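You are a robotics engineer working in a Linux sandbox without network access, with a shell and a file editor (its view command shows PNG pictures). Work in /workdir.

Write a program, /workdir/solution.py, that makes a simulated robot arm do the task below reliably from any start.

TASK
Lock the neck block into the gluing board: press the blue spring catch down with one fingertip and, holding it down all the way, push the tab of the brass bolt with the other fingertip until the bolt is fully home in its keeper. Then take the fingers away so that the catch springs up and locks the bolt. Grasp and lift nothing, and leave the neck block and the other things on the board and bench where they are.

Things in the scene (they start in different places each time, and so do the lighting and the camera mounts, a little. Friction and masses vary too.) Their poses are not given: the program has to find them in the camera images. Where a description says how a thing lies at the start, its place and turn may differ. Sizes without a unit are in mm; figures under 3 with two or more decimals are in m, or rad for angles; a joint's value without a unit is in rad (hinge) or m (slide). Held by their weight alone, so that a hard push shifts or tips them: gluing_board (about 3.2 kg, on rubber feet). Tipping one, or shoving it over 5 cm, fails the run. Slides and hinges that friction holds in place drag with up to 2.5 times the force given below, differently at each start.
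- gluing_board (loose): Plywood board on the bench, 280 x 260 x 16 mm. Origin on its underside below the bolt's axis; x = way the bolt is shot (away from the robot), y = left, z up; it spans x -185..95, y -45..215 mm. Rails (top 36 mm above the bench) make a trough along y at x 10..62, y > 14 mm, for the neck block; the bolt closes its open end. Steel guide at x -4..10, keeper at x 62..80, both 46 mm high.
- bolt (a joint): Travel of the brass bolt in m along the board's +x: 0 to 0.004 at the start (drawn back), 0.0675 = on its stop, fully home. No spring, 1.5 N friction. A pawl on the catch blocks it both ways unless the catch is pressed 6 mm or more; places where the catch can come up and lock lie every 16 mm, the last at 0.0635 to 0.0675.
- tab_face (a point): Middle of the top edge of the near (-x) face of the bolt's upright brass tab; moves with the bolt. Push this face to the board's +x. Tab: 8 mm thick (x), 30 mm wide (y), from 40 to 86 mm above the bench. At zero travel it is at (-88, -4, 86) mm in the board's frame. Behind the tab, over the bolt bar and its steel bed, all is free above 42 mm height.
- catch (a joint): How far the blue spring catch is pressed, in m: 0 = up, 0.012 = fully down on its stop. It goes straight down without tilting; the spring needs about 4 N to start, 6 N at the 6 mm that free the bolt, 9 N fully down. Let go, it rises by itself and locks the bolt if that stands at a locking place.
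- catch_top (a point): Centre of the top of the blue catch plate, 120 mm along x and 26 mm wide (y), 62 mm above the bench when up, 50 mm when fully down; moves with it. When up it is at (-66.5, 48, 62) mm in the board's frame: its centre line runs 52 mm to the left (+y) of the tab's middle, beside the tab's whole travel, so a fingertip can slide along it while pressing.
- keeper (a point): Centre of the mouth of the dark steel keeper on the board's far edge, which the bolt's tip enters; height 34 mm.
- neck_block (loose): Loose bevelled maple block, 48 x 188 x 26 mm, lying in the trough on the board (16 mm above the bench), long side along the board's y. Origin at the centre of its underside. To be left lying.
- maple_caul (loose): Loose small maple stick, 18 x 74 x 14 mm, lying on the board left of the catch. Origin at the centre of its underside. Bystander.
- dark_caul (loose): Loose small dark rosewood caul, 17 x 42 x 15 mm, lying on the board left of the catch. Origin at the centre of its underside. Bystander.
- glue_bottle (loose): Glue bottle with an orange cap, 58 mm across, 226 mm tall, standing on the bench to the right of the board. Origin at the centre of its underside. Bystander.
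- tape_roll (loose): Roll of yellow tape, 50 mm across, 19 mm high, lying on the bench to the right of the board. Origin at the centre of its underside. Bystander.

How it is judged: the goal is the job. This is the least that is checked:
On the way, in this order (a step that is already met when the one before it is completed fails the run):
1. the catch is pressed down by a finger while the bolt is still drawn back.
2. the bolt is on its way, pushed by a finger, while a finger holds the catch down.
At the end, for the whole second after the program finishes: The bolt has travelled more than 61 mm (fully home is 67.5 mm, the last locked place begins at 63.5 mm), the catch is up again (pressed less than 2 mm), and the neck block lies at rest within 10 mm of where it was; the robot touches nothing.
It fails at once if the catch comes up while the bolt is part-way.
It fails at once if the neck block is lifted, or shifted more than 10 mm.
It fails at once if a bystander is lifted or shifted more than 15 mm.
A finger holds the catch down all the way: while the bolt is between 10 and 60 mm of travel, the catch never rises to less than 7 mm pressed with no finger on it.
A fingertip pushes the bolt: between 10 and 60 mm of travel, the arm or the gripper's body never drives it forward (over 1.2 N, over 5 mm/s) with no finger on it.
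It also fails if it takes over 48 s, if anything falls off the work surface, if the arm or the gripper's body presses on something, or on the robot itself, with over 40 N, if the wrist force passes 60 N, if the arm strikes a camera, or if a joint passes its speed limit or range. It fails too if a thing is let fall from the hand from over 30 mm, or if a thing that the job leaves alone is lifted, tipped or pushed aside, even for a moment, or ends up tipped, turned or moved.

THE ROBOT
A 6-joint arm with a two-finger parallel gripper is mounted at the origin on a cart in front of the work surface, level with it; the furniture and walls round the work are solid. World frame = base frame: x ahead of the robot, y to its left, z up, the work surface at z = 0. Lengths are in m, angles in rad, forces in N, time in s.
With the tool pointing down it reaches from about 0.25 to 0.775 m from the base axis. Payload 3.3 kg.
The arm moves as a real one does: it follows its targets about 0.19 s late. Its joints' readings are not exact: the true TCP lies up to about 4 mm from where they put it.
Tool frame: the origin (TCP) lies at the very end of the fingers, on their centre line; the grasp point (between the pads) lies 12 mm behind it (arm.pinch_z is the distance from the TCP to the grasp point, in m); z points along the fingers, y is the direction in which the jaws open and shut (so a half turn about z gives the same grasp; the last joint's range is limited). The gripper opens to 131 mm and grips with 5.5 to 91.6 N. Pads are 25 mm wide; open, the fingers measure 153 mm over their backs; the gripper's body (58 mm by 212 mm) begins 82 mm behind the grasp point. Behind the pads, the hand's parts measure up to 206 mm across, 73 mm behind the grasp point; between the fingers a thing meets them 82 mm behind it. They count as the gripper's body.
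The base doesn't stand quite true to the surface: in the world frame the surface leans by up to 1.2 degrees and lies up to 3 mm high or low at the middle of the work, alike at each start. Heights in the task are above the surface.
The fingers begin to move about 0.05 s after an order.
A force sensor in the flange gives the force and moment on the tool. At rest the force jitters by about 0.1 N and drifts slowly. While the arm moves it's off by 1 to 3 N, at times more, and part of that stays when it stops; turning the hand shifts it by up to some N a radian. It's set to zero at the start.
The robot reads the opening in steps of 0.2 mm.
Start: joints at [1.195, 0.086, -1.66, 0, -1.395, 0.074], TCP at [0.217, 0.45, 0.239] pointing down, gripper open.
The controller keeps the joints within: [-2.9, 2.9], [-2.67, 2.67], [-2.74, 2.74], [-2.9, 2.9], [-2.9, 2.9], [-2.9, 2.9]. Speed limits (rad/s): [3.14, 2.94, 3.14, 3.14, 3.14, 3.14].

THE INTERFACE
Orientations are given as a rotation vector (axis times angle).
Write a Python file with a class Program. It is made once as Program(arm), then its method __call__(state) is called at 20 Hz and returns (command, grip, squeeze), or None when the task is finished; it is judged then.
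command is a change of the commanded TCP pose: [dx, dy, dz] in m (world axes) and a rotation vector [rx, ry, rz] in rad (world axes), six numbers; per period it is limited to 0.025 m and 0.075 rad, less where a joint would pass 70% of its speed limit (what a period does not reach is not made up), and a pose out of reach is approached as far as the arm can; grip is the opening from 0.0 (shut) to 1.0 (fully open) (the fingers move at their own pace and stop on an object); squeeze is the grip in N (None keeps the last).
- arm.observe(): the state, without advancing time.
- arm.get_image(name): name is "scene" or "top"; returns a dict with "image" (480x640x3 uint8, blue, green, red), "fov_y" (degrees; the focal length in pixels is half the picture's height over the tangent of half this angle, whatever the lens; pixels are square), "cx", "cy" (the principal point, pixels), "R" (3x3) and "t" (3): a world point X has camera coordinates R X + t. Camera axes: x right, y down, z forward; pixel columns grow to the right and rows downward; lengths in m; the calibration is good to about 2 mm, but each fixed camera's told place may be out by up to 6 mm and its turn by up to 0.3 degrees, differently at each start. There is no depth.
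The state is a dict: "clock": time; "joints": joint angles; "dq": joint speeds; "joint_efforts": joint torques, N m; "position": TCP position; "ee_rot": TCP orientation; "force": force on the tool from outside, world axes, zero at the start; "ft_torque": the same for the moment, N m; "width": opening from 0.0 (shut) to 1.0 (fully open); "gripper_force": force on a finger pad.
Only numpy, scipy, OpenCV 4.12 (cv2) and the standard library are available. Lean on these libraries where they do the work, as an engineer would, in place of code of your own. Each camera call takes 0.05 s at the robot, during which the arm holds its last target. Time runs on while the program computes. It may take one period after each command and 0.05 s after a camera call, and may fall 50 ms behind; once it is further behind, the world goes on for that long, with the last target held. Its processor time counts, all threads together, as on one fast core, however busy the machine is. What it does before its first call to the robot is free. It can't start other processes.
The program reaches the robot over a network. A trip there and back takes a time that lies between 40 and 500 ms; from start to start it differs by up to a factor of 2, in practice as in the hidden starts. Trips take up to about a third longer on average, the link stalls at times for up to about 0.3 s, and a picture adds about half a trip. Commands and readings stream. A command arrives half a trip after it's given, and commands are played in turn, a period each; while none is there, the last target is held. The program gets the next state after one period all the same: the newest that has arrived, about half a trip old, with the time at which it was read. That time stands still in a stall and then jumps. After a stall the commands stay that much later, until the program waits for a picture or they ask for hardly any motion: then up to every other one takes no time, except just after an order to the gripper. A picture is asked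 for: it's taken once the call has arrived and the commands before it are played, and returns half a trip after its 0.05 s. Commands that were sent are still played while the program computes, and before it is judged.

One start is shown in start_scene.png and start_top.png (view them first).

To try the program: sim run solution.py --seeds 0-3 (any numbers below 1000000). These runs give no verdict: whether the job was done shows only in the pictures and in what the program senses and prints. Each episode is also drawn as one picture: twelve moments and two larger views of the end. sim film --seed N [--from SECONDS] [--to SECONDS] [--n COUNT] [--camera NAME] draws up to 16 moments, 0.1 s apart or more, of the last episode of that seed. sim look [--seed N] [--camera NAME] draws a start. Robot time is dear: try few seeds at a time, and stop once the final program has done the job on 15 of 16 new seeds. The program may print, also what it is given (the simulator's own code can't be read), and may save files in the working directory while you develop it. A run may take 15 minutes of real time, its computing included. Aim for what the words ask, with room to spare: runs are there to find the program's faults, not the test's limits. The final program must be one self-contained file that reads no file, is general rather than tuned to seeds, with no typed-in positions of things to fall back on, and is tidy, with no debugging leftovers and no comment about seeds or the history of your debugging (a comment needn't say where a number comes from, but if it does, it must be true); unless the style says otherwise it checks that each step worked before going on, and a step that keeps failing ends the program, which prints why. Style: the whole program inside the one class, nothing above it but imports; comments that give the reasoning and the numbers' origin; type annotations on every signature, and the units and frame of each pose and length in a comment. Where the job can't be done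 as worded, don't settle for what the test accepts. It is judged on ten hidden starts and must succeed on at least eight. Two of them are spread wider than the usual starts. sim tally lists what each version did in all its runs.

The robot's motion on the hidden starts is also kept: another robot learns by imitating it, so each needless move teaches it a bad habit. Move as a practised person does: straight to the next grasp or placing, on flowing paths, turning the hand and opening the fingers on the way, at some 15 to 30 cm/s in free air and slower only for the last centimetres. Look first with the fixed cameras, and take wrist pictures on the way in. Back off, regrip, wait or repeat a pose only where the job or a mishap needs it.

View /workdir/start_scene.png

View /workdir/start_top.png

```bash
cd /workdir; ls -la; sim --help; sim run --help; sim look --help; sim film --help; nproc; python3 -c "import matplotlib; print(matplotlib.__version__)"
```

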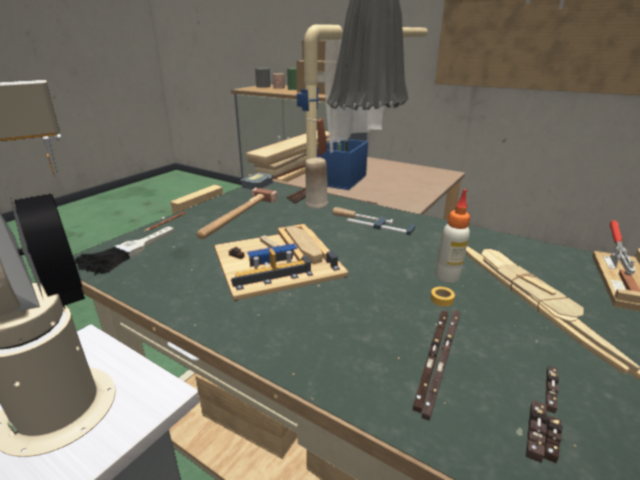

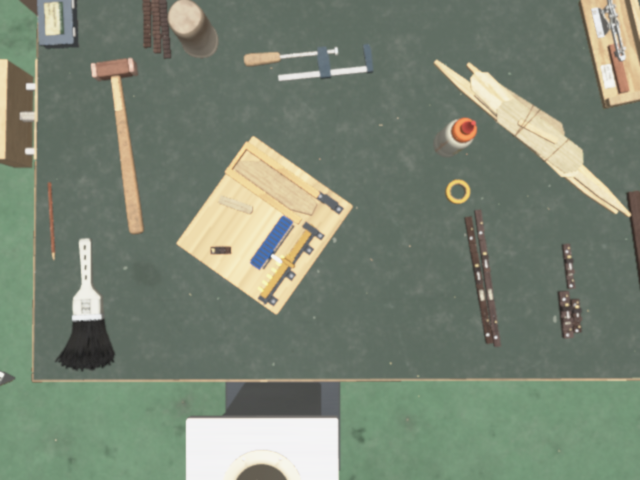

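```text
total 624
drwxr-xr-x  3 agent agent   4096 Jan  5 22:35 .
drwxr-xr-x 23 root  root    4096 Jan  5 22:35 ..
drwxr-xr-x  2 agent agent   4096 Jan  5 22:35 pics
-rw-r--r--  1 agent agent 322508 Jan  1  1970 start_scene.png
-rw-r--r--  1 agent agent 299655 Jan  1  1970 start_top.png
usage: sim [-h] {run,look,film,tally} ...

positional arguments:
  {run,look,film,tally}

options:
  -h, --help            show this help message and exit
usage: sim run [-h] [--seeds SEEDS] [--film] program

positional arguments:
  program

options:
  -h, --help     show this help message and exit
  --seeds SEEDS
  --film
usage: sim look [-h] [--seed SEED] [--camera CAMERA]

options:
  -h, --help       show this help message and exit
  --seed SEED
  --camera CAMERA
usage: sim film [-h] [--seed SEED] [--from START] [--to STOP] [--n N]
                [--camera CAMERA]

options:
  -h, --help       show this help message and exit
  --seed SEED
  --from START
  --to STOP
  --n N
  --camera CAMERA
4
Traceback (most recent call last):
  File "<string>", line 1, in <module>
    import matplotlib; print(matplotlib.__version__)
    ^^^^^^^^^^^^^^^^^
ModuleNotFoundError: No module named 'matplotlib'
```

```bash
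cd /workdir; mkdir -p data; cat > probe.py <<'E'
import numpy as np, pickle, time, os
class Program:
    def __init__(s, arm):
        s.arm=arm
        print([a for a in dir(arm) if not a.startswith('_')], arm.pinch_z)
    def __call__(s, st):
        d={'st':st}
        print(st)
        for n in ('top','scene'):
            d[n]=s.arm.get_image(n); print(s.arm.observe()['clock'], {k:v for k,v in d[n].items() if k!='image'})
        k=int(abs(d['top']['t'][0])*1e7)
        print('key',k)
        pickle.dump(d,open(f'/workdir/data/k{k}.pkl','wb'))
        return None
E
sim run probe.py --seeds 0-5; ls data pics; sim look --seed 7
```

```text
seed 0: ran (1.75 s)
  peaks (forces smoothed over 0.04 s; joint_speed as a share of its limit): {'wrist_N': 0.03, 'joint_speed': 0.0}
  printed:
    ['PlanningError', 'get_image', 'observe', 'pinch_z'] 0.0115
    {'clock': 0.0, 'joints': array([ 1.19499484e+00,  8.64998541e-02, -1.66077499e+00,  1.18457009e-04,
           -1.39519535e+00,  7.39782476e-02]), 'dq': array([ 0.00025961, -0.00011482, -0.00124031,  0.00029587,  0.00081871,
           -0.00032922]), 'joint_efforts': array([-1.17891107e-01, -2.27141666e+01,  1.90207255e+01, -1.02562953e+00,
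           -4.46283627e-02,  1.33148651e-02]), 'position': array([0.21726627, 0.45007222, 0.23807828]), 'ee_rot': array([ 2.66053796e+00,  1.66986906e+00, -1.21859257e-03]), 'force': array([0., 0., 0.]), 'ft_torque': array([-6.93017145e-05, -9.75097264e-04,  5.89846476e-04]), 'gripper_force': 0.0, 'width': 0.9998856533008081}
    0.175 {'fov_y': 40.446537013589996, 'cx': 322.88079320516965, 'cy': 238.10796590542066, 'R': array([[ 0.00266577, -0.99990016, -0.01387684],
           [-0.99826996, -0.00184583, -0.05876803],
           [ 0.05873655,  0.0140095 , -0.99817521]]), 't': array([-0.12556242,  0.55272781,  1.36632327])}
    0.3917 {'fov_y': 60.813139079513924, 'cx': 311.8345516162904, 'cy': 243.93470819960314, 'R': array([[ 0.52455451, -0.85024061, -0.04397121],
           [-0.4248696 , -0.21666698, -0.87894326],
           [ 0.73778614,  0.47973568, -0.47489503]]), 't': array([-0.40487622,  0.25856018,  0.66110439])}
    key 1255624
seed 1: ran (2.03 s)
  peaks (forces smoothed over 0.04 s; joint_speed as a share of its limit): {'wrist_N': 0.03, 'joint_speed': 0.0}
  printed:
    ['PlanningError', 'get_image', 'observe', 'pinch_z'] 0.0115
    {'clock': 0.0, 'joints': array([ 1.19500511e+00,  8.65092674e-02, -1.66078931e+00,  1.08232889e-04,
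           -1.39519245e+00,  7.40054162e-02]), 'dq': array([-0.00015104,  0.00017466, -0.00115272,  0.0005183 ,  0.0019614 ,
            0.00018891]), 'joint_efforts': array([-1.10644965e-01, -2.27579840e+01,  1.90372638e+01, -1.02066716e+00,
           -7.70363374e-03,  3.10659322e-02]), 'position': array([0.21726291, 0.45006809, 0.23806744]), 'ee_rot': array([ 2.66053322e+00,  1.66983808e+00, -1.23555568e-03]), 'force': array([0., 0., 0.]), 'ft_torque': array([0.01130193, 0.00753419, 0.00425869]), 'gripper_force': 0.0, 'width': 0.9998856533008081}
    0.2667 {'fov_y': 40.446537013589996, 'cx': 322.88079320516965, 'cy': 238.10796590542066, 'R': array([[-0.01931459, -0.99976824, -0.00950851],
           [-0.99922973,  0.01962737, -0.03398111],
           [ 0.03415986,  0.00884485, -0.99937724]]), 't': array([-0.13193063,  0.52151006,  1.37431228])}
    0.6333 {'fov_y': 60.813139079513924, 'cx': 311.8345516162904, 'cy': 243.93470819960314, 'R': array([[ 0.53378837, -0.84540854, -0.01882485],
           [-0.40748514, -0.23765086, -0.88174709],
           [ 0.74096278,  0.47833719, -0.47134668]]), 't': array([-0.40666049,  0.26370845,  0.63952873])}
    key 1319306
seed 2: ran (1.96 s)
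  peaks (forces smoothed over 0.04 s; joint_speed as a share of its limit): {'wrist_N': 0.03, 'joint_speed': 0.0}
  printed:
    ['PlanningError', 'get_image', 'observe', 'pinch_z'] 0.0115
    {'clock': 0.0, 'joints': array([ 1.19501893e+00,  8.65096190e-02, -1.66078271e+00,  1.17499167e-04,
           -1.39520363e+00,  7.40136567e-02]), 'dq': array([-0.00022509, -0.0001961 , -0.00026802,  0.00075726,  0.00167366,
           -0.00076587]), 'joint_efforts': array([ -0.11777107, -22.78743854,  19.01941971,  -1.02629566,
            -0.04159635,  -0.02412101]), 'position': array([0.21725331, 0.4500712 , 0.23806988]), 'ee_rot': array([ 2.66053366e+00,  1.66984570e+00, -1.25026737e-03]), 'force': array([0., 0., 0.]), 'ft_torque': array([-0.0001735 ,  0.00164192,  0.00123816]), 'gripper_force': 0.0, 'width': 0.9998856533008081}
    0.2417 {'fov_y': 40.446537013589996, 'cx': 322.88079320516965, 'cy': 238.10796590542066, 'R': array([[-0.0294609 , -0.99936721, -0.01993096],
           [-0.99797966,  0.03053121, -0.05571758],
           [ 0.05629084,  0.0182492 , -0.99824762]]), 't': array([-0.12038789,  0.54106029,  1.39341449])}
    0.5667 {'fov_y': 60.813139079513924, 'cx': 311.8345516162904, 'cy': 243.93470819960314, 'R': array([[ 0.53450355, -0.84507141, -0.01265948],
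           [-0.41207574, -0.24749975, -0.87689079],
           [ 0.73790212,  0.4739179 , -0.48052293]]), 't': array([-0.41426766,  0.2464642 ,  0.66830651])}
    key 1203878
seed 3: ran (1.79 s)
  peaks (forces smoothed over 0.04 s; joint_speed as a share of its limit): {'wrist_N': 0.03, 'joint_speed': 0.0}
  printed:
    ['PlanningError', 'get_image', 'observe', 'pinch_z'] 0.0115
    {'clock': 0.0, 'joints': array([ 1.19500897e+00,  8.65077708e-02, -1.66079297e+00,  1.16331887e-04,
           -1.39517863e+00,  7.40000041e-02]), 'dq': array([-0.00032288,  0.00036667, -0.00058065,  0.00087547,  0.00119654,
           -0.00062642]), 'joint_efforts': array([-1.45738228e-01, -2.28369251e+01,  1.90118918e+01, -9.88807430e-01,
           -2.58282129e-02, -4.84300834e-03]), 'position': array([0.21725977, 0.45007295, 0.23806609]), 'ee_rot': array([ 2.66053797e+00,  1.66985562e+00, -1.22822624e-03]), 'force': array([0., 0., 0.]), 'ft_torque': array([-0.00889738,  0.00139358,  0.0067827 ]), 'gripper_force': 0.0, 'width': 0.9998856533008081}
    0.1833 {'fov_y': 40.446537013589996, 'cx': 322.88079320516965, 'cy': 238.10796590542066, 'R': array([[-0.01255367, -0.9997514 , -0.01842692],
           [-0.99903817,  0.01331476, -0.04177872],
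           [ 0.04201368,  0.01788472, -0.99895695]]), 't': array([-0.13057817,  0.53398429,  1.39513105])}
    0.4333 {'fov_y': 60.813139079513924, 'cx': 311.8345516162904, 'cy': 243.93470819960314, 'R': array([[ 0.56281934, -0.82652655,  0.00939452],
           [-0.3856916 , -0.27265333, -0.88142053],
           [ 0.73107892,  0.49245713, -0.47223891]]), 't': array([-0.40577885,  0.24886836,  0.66334044])}
    key 1305781
seed 4: ran (1.99 s)
  peaks (forces smoothed over 0.04 s; joint_speed as a share of its limit): {'wrist_N': 0.03, 'joint_speed': 0.0}
  printed:
    ['PlanningError', 'get_image', 'observe', 'pinch_z'] 0.0115
    {'clock': 0.0, 'joints': array([ 1.19500753e+00,  8.65096998e-02, -1.66078561e+00,  1.24567927e-04,
           -1.39519031e+00,  7.39993039e-02]), 'dq': array([-0.00010224,  0.00021059, -0.00081454,  0.00027795,  0.00103977,
           -0.00018797]), 'joint_efforts': array([-1.23598505e-01, -2.28133649e+01,  1.90117421e+01, -1.01304458e+00,
           -7.14797136e-02, -1.83365054e-02]), 'position': array([0.21725741, 0.4500727 , 0.23806814]), 'ee_rot': array([ 2.66054218e+00,  1.66985421e+00, -1.24368575e-03]), 'force': array([0., 0., 0.]), 'ft_torque': array([ 0.00157833, -0.002952  ,  0.01381389]), 'gripper_force': 0.0, 'width': 0.9998856533008081}
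    0.25 {'fov_y': 40.446537013589996, 'cx': 322.88079320516965, 'cy': 238.10796590542066, 'R': array([[-0.03242133, -0.99942481, -0.00994495],
           [-0.99754562,  0.03297501, -0.06176877],
           [ 0.06206118,  0.00791791, -0.99804094]]), 't': array([-0.12581182,  0.56307485,  1.35555801])}
    0.6 {'fov_y': 60.813139079513924, 'cx': 311.8345516162904, 'cy': 243.93470819960314, 'R': array([[ 0.52570326, -0.85060942, -0.00998456],
           [-0.430906  , -0.25615667, -0.86527671],
           [ 0.73345491,  0.45918119, -0.5011951 ]]), 't': array([-0.40909354,  0.25806619,  0.65559508])}
    key 1258118
seed 5: ran (1.87 s)
  peaks (forces smoothed over 0.04 s; joint_speed as a share of its limit): {'wrist_N': 0.03, 'joint_speed': 0.0}
  printed:
    ['PlanningError', 'get_image', 'observe', 'pinch_z'] 0.0115
    {'clock': 0.0, 'joints': array([ 1.19500975e+00,  8.64988086e-02, -1.66078828e+00,  1.00668087e-04,
           -1.39518836e+00,  7.39863976e-02]), 'dq': array([ 1.24020381e-04,  6.96684058e-04, -9.35142528e-04,  1.30040624e-05,
            1.49686416e-03, -3.38561475e-04]), 'joint_efforts': array([-1.20293289e-01, -2.28746074e+01,  1.89782733e+01, -9.97643364e-01,
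           -8.04481020e-02,  1.55056007e-02]), 'position': array([0.2172641 , 0.45007035, 0.23807351]), 'ee_rot': array([ 2.66051513e+00,  1.66987304e+00, -1.20891152e-03]), 'force': array([0., 0., 0.]), 'ft_torque': array([-0.01329436, -0.00467577, -0.00113419]), 'gripper_force': 0.0, 'width': 0.9998856533008081}
    0.2083 {'fov_y': 40.446537013589996, 'cx': 322.88079320516965, 'cy': 238.10796590542066, 'R': array([[-0.02031699, -0.99971056, -0.01288449],
           [-0.99744393,  0.02115057, -0.06825142],
           [ 0.06850418,  0.01146489, -0.99758495]]), 't': array([-0.12856254,  0.54591213,  1.38565458])}
    0.5 {'fov_y': 60.813139079513924, 'cx': 311.8345516162904, 'cy': 243.93470819960314, 'R': array([[ 0.51910535, -0.85429582, -0.02661381],
           [-0.39732357, -0.21362722, -0.89246703],
           [ 0.75674541,  0.4738587 , -0.45032689]]), 't': array([-0.39593471,  0.28260109,  0.63206918])}
    key 1285625
6 run
data:
k1203878.pkl
k1255624.pkl
k1258118.pkl
k1285625.pkl
k1305781.pkl
k1319306.pkl

pics:
picture: /workdir/pics/look_1.png
```

```bash
cd /workdir; i=0; for k in 1255624 1319306 1203878 1305781 1258118 1285625; do mv data/k$k.pkl data/s$i.pkl; i=$((i+1)); done
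cat > view.py <<'E'
import pickle,cv2,numpy as np
D=[pickle.load(open(f'data/s{i}.pkl','rb')) for i in range(6)]
for n in ('top','scene'):
    cv2.imwrite(f'pics/all_{n}.png',np.vstack([np.hstack([d[n]['image'] for d in D[r*3:r*3+3]]) for r in range(2)]))
E
python3 view.py
```

View /workdir/pics/all_top.png

View /workdir/pics/all_scene.png

View /workdir/pics/look_1.png

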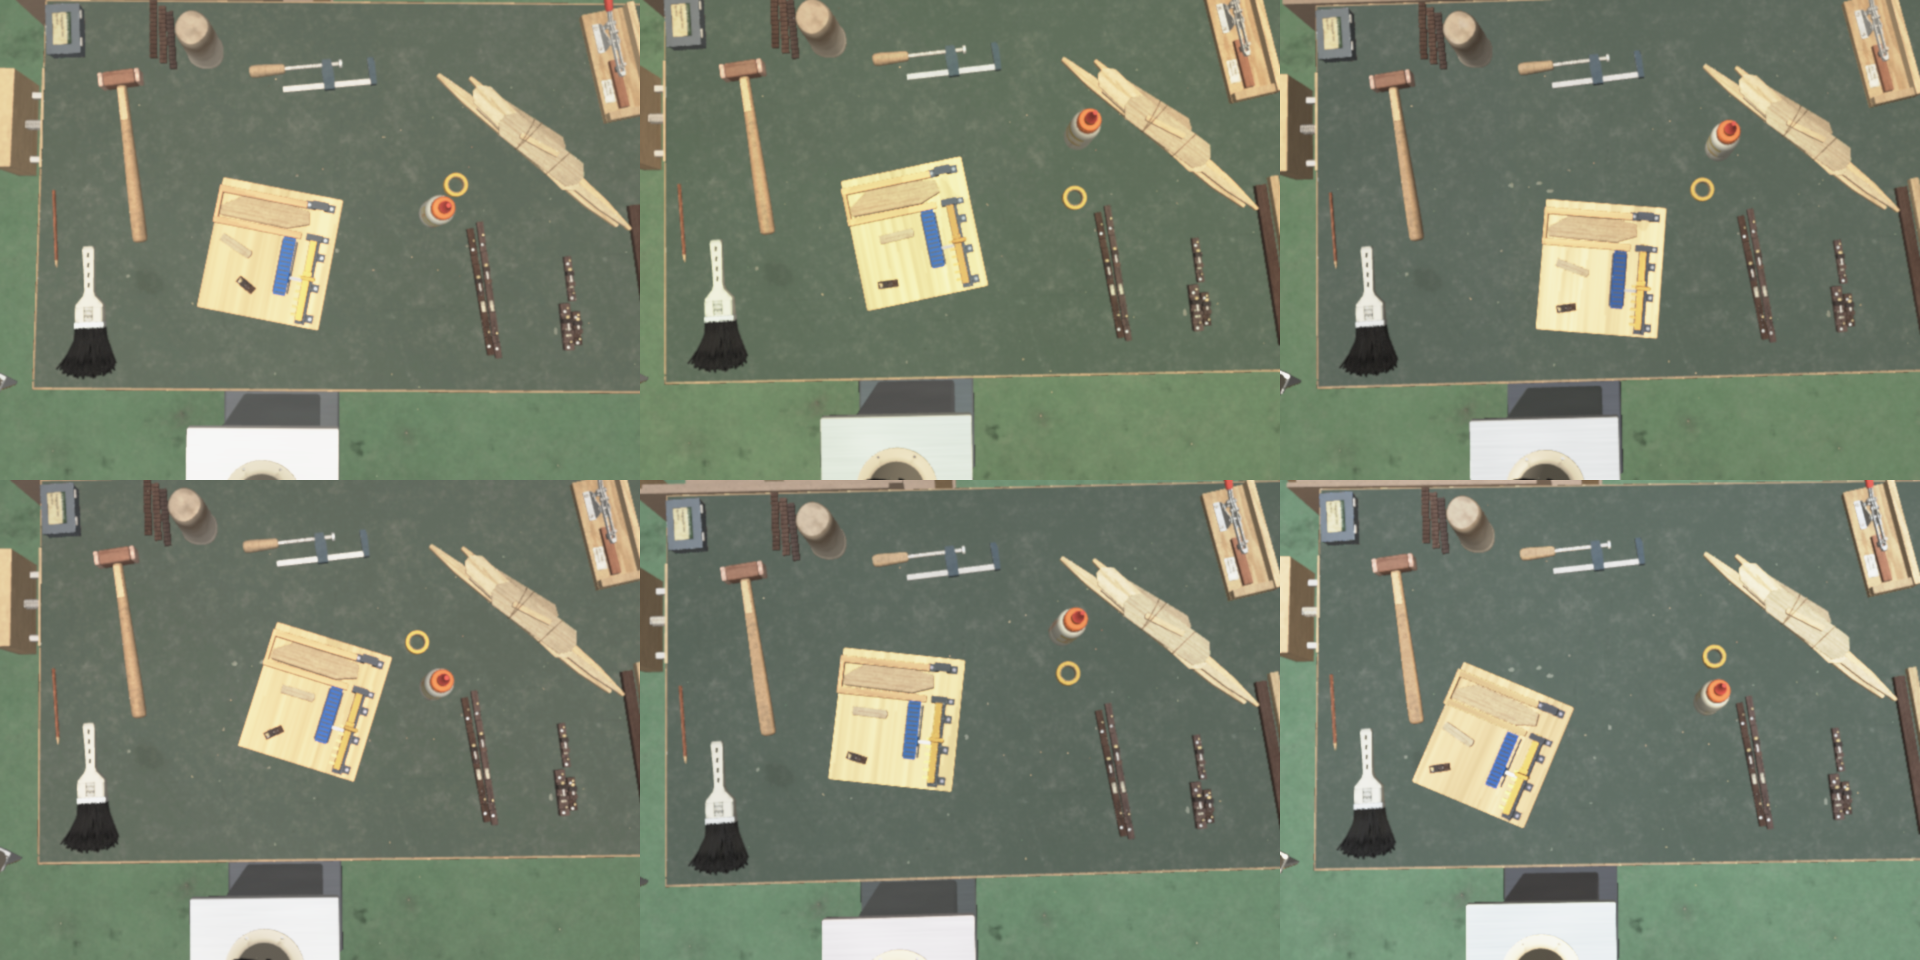

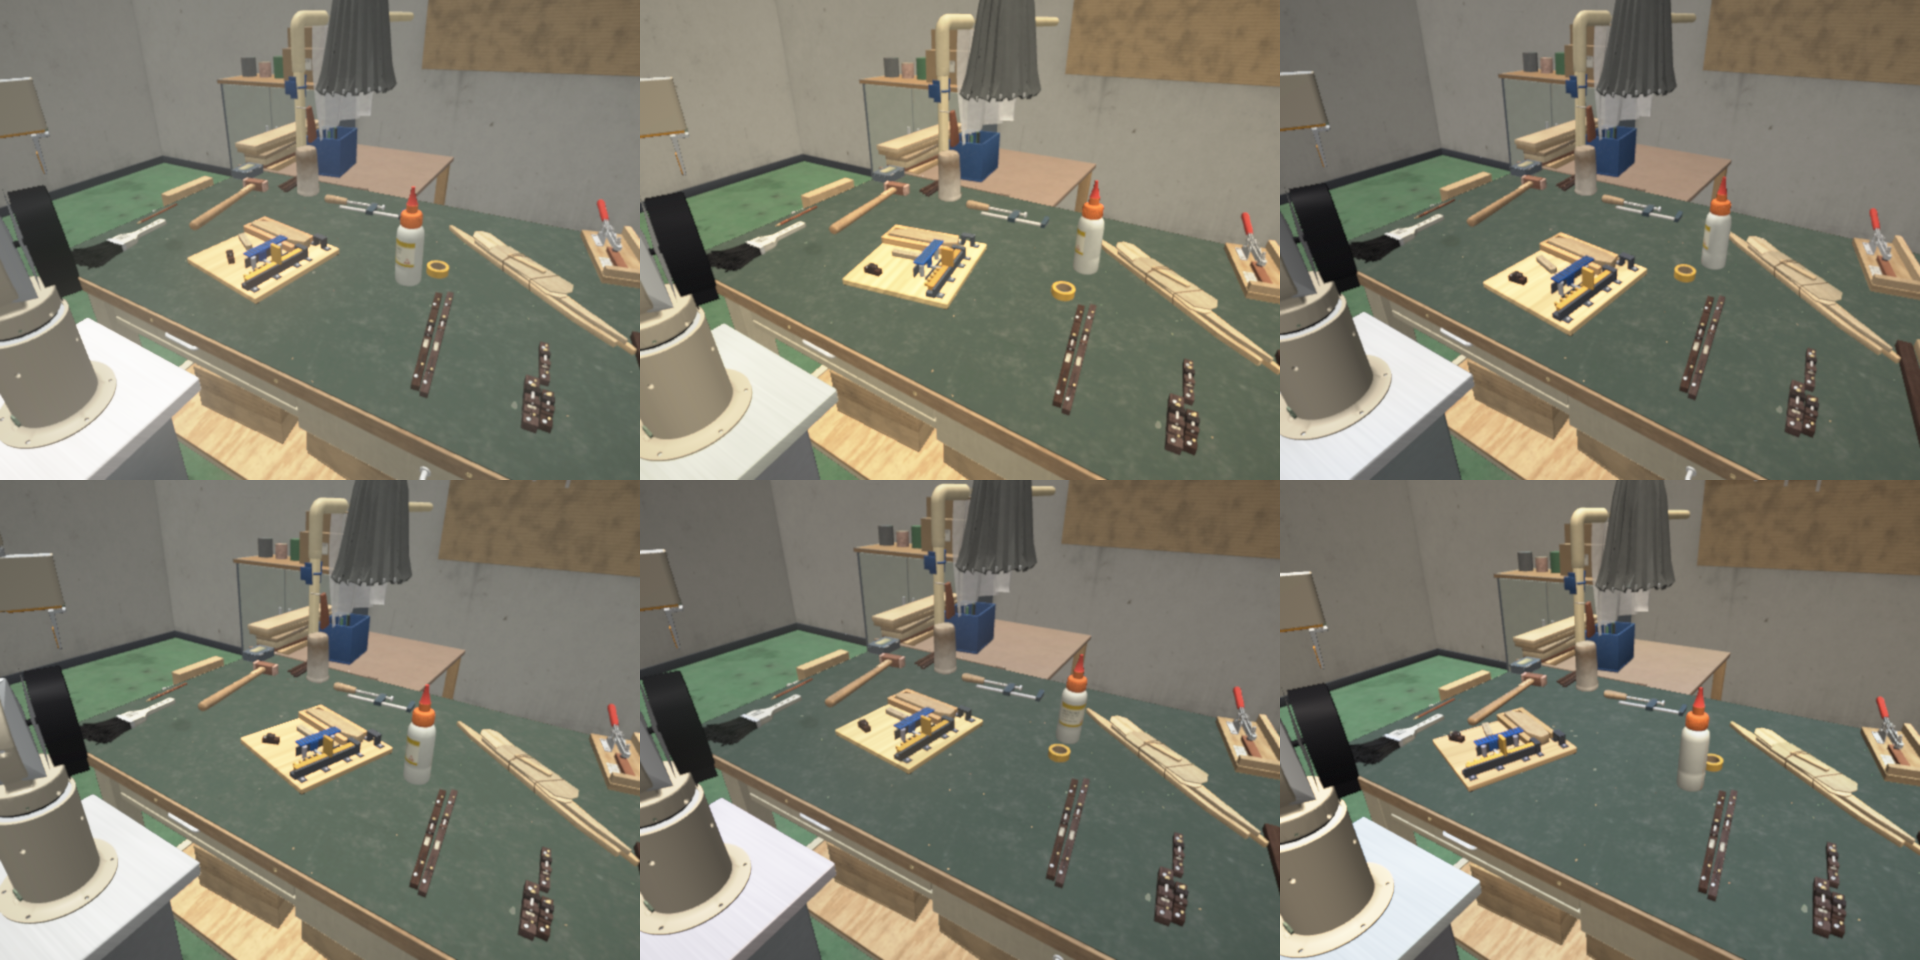

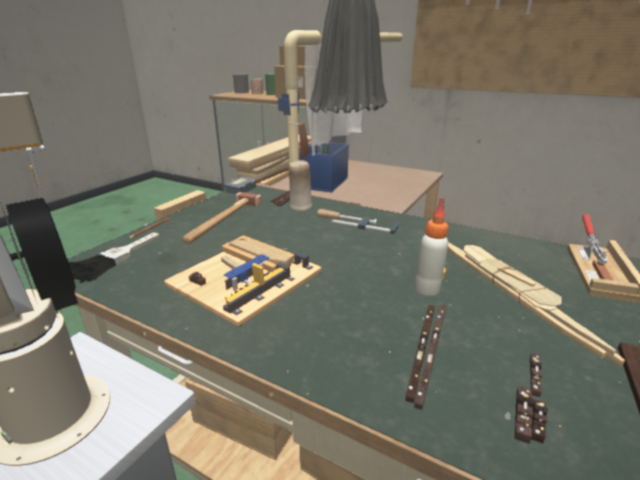

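```bash
cd /workdir; cat > view.py <<'E'
import pickle,cv2,numpy as np
D=[pickle.load(open(f'data/s{i}.pkl','rb')) for i in range(6)]
def crop(im,x,y): return cv2.resize(im[y-90:y+90,x-90:x+90],None,fx=4.5,fy=4.5,interpolation=cv2.INTER_CUBIC)
cv2.imwrite('pics/z.png',np.vstack([np.hstack([crop(D[1]['top']['image'],275,235),crop(D[2]['top']['image'],320,268)]),np.hstack([crop(D[1]['scene']['image'],275,260),crop(D[2]['scene']['image'],285,280)])]))
for d in D:
  print([ (-d[n]['R'].T@d[n]['t']).round(3) for n in ('top','scene')])
E
python3 view.py
```

View /workdir/pics/z.png

```text
[array([ 0.472, -0.144,  1.395]), array([-0.166, -0.605,  0.523])]
[array([ 0.472, -0.154,  1.39 ]), array([-0.149, -0.587,  0.526])]
[array([ 0.458, -0.162,  1.419]), array([-0.17 , -0.606,  0.532])]
[array([ 0.473, -0.163,  1.414]), array([-0.161, -0.594,  0.536])]
[array([ 0.473, -0.155,  1.386]), array([-0.155, -0.583,  0.548])]
[array([ 0.447, -0.156,  1.418]), array([-0.16 , -0.577,  0.526])]
```

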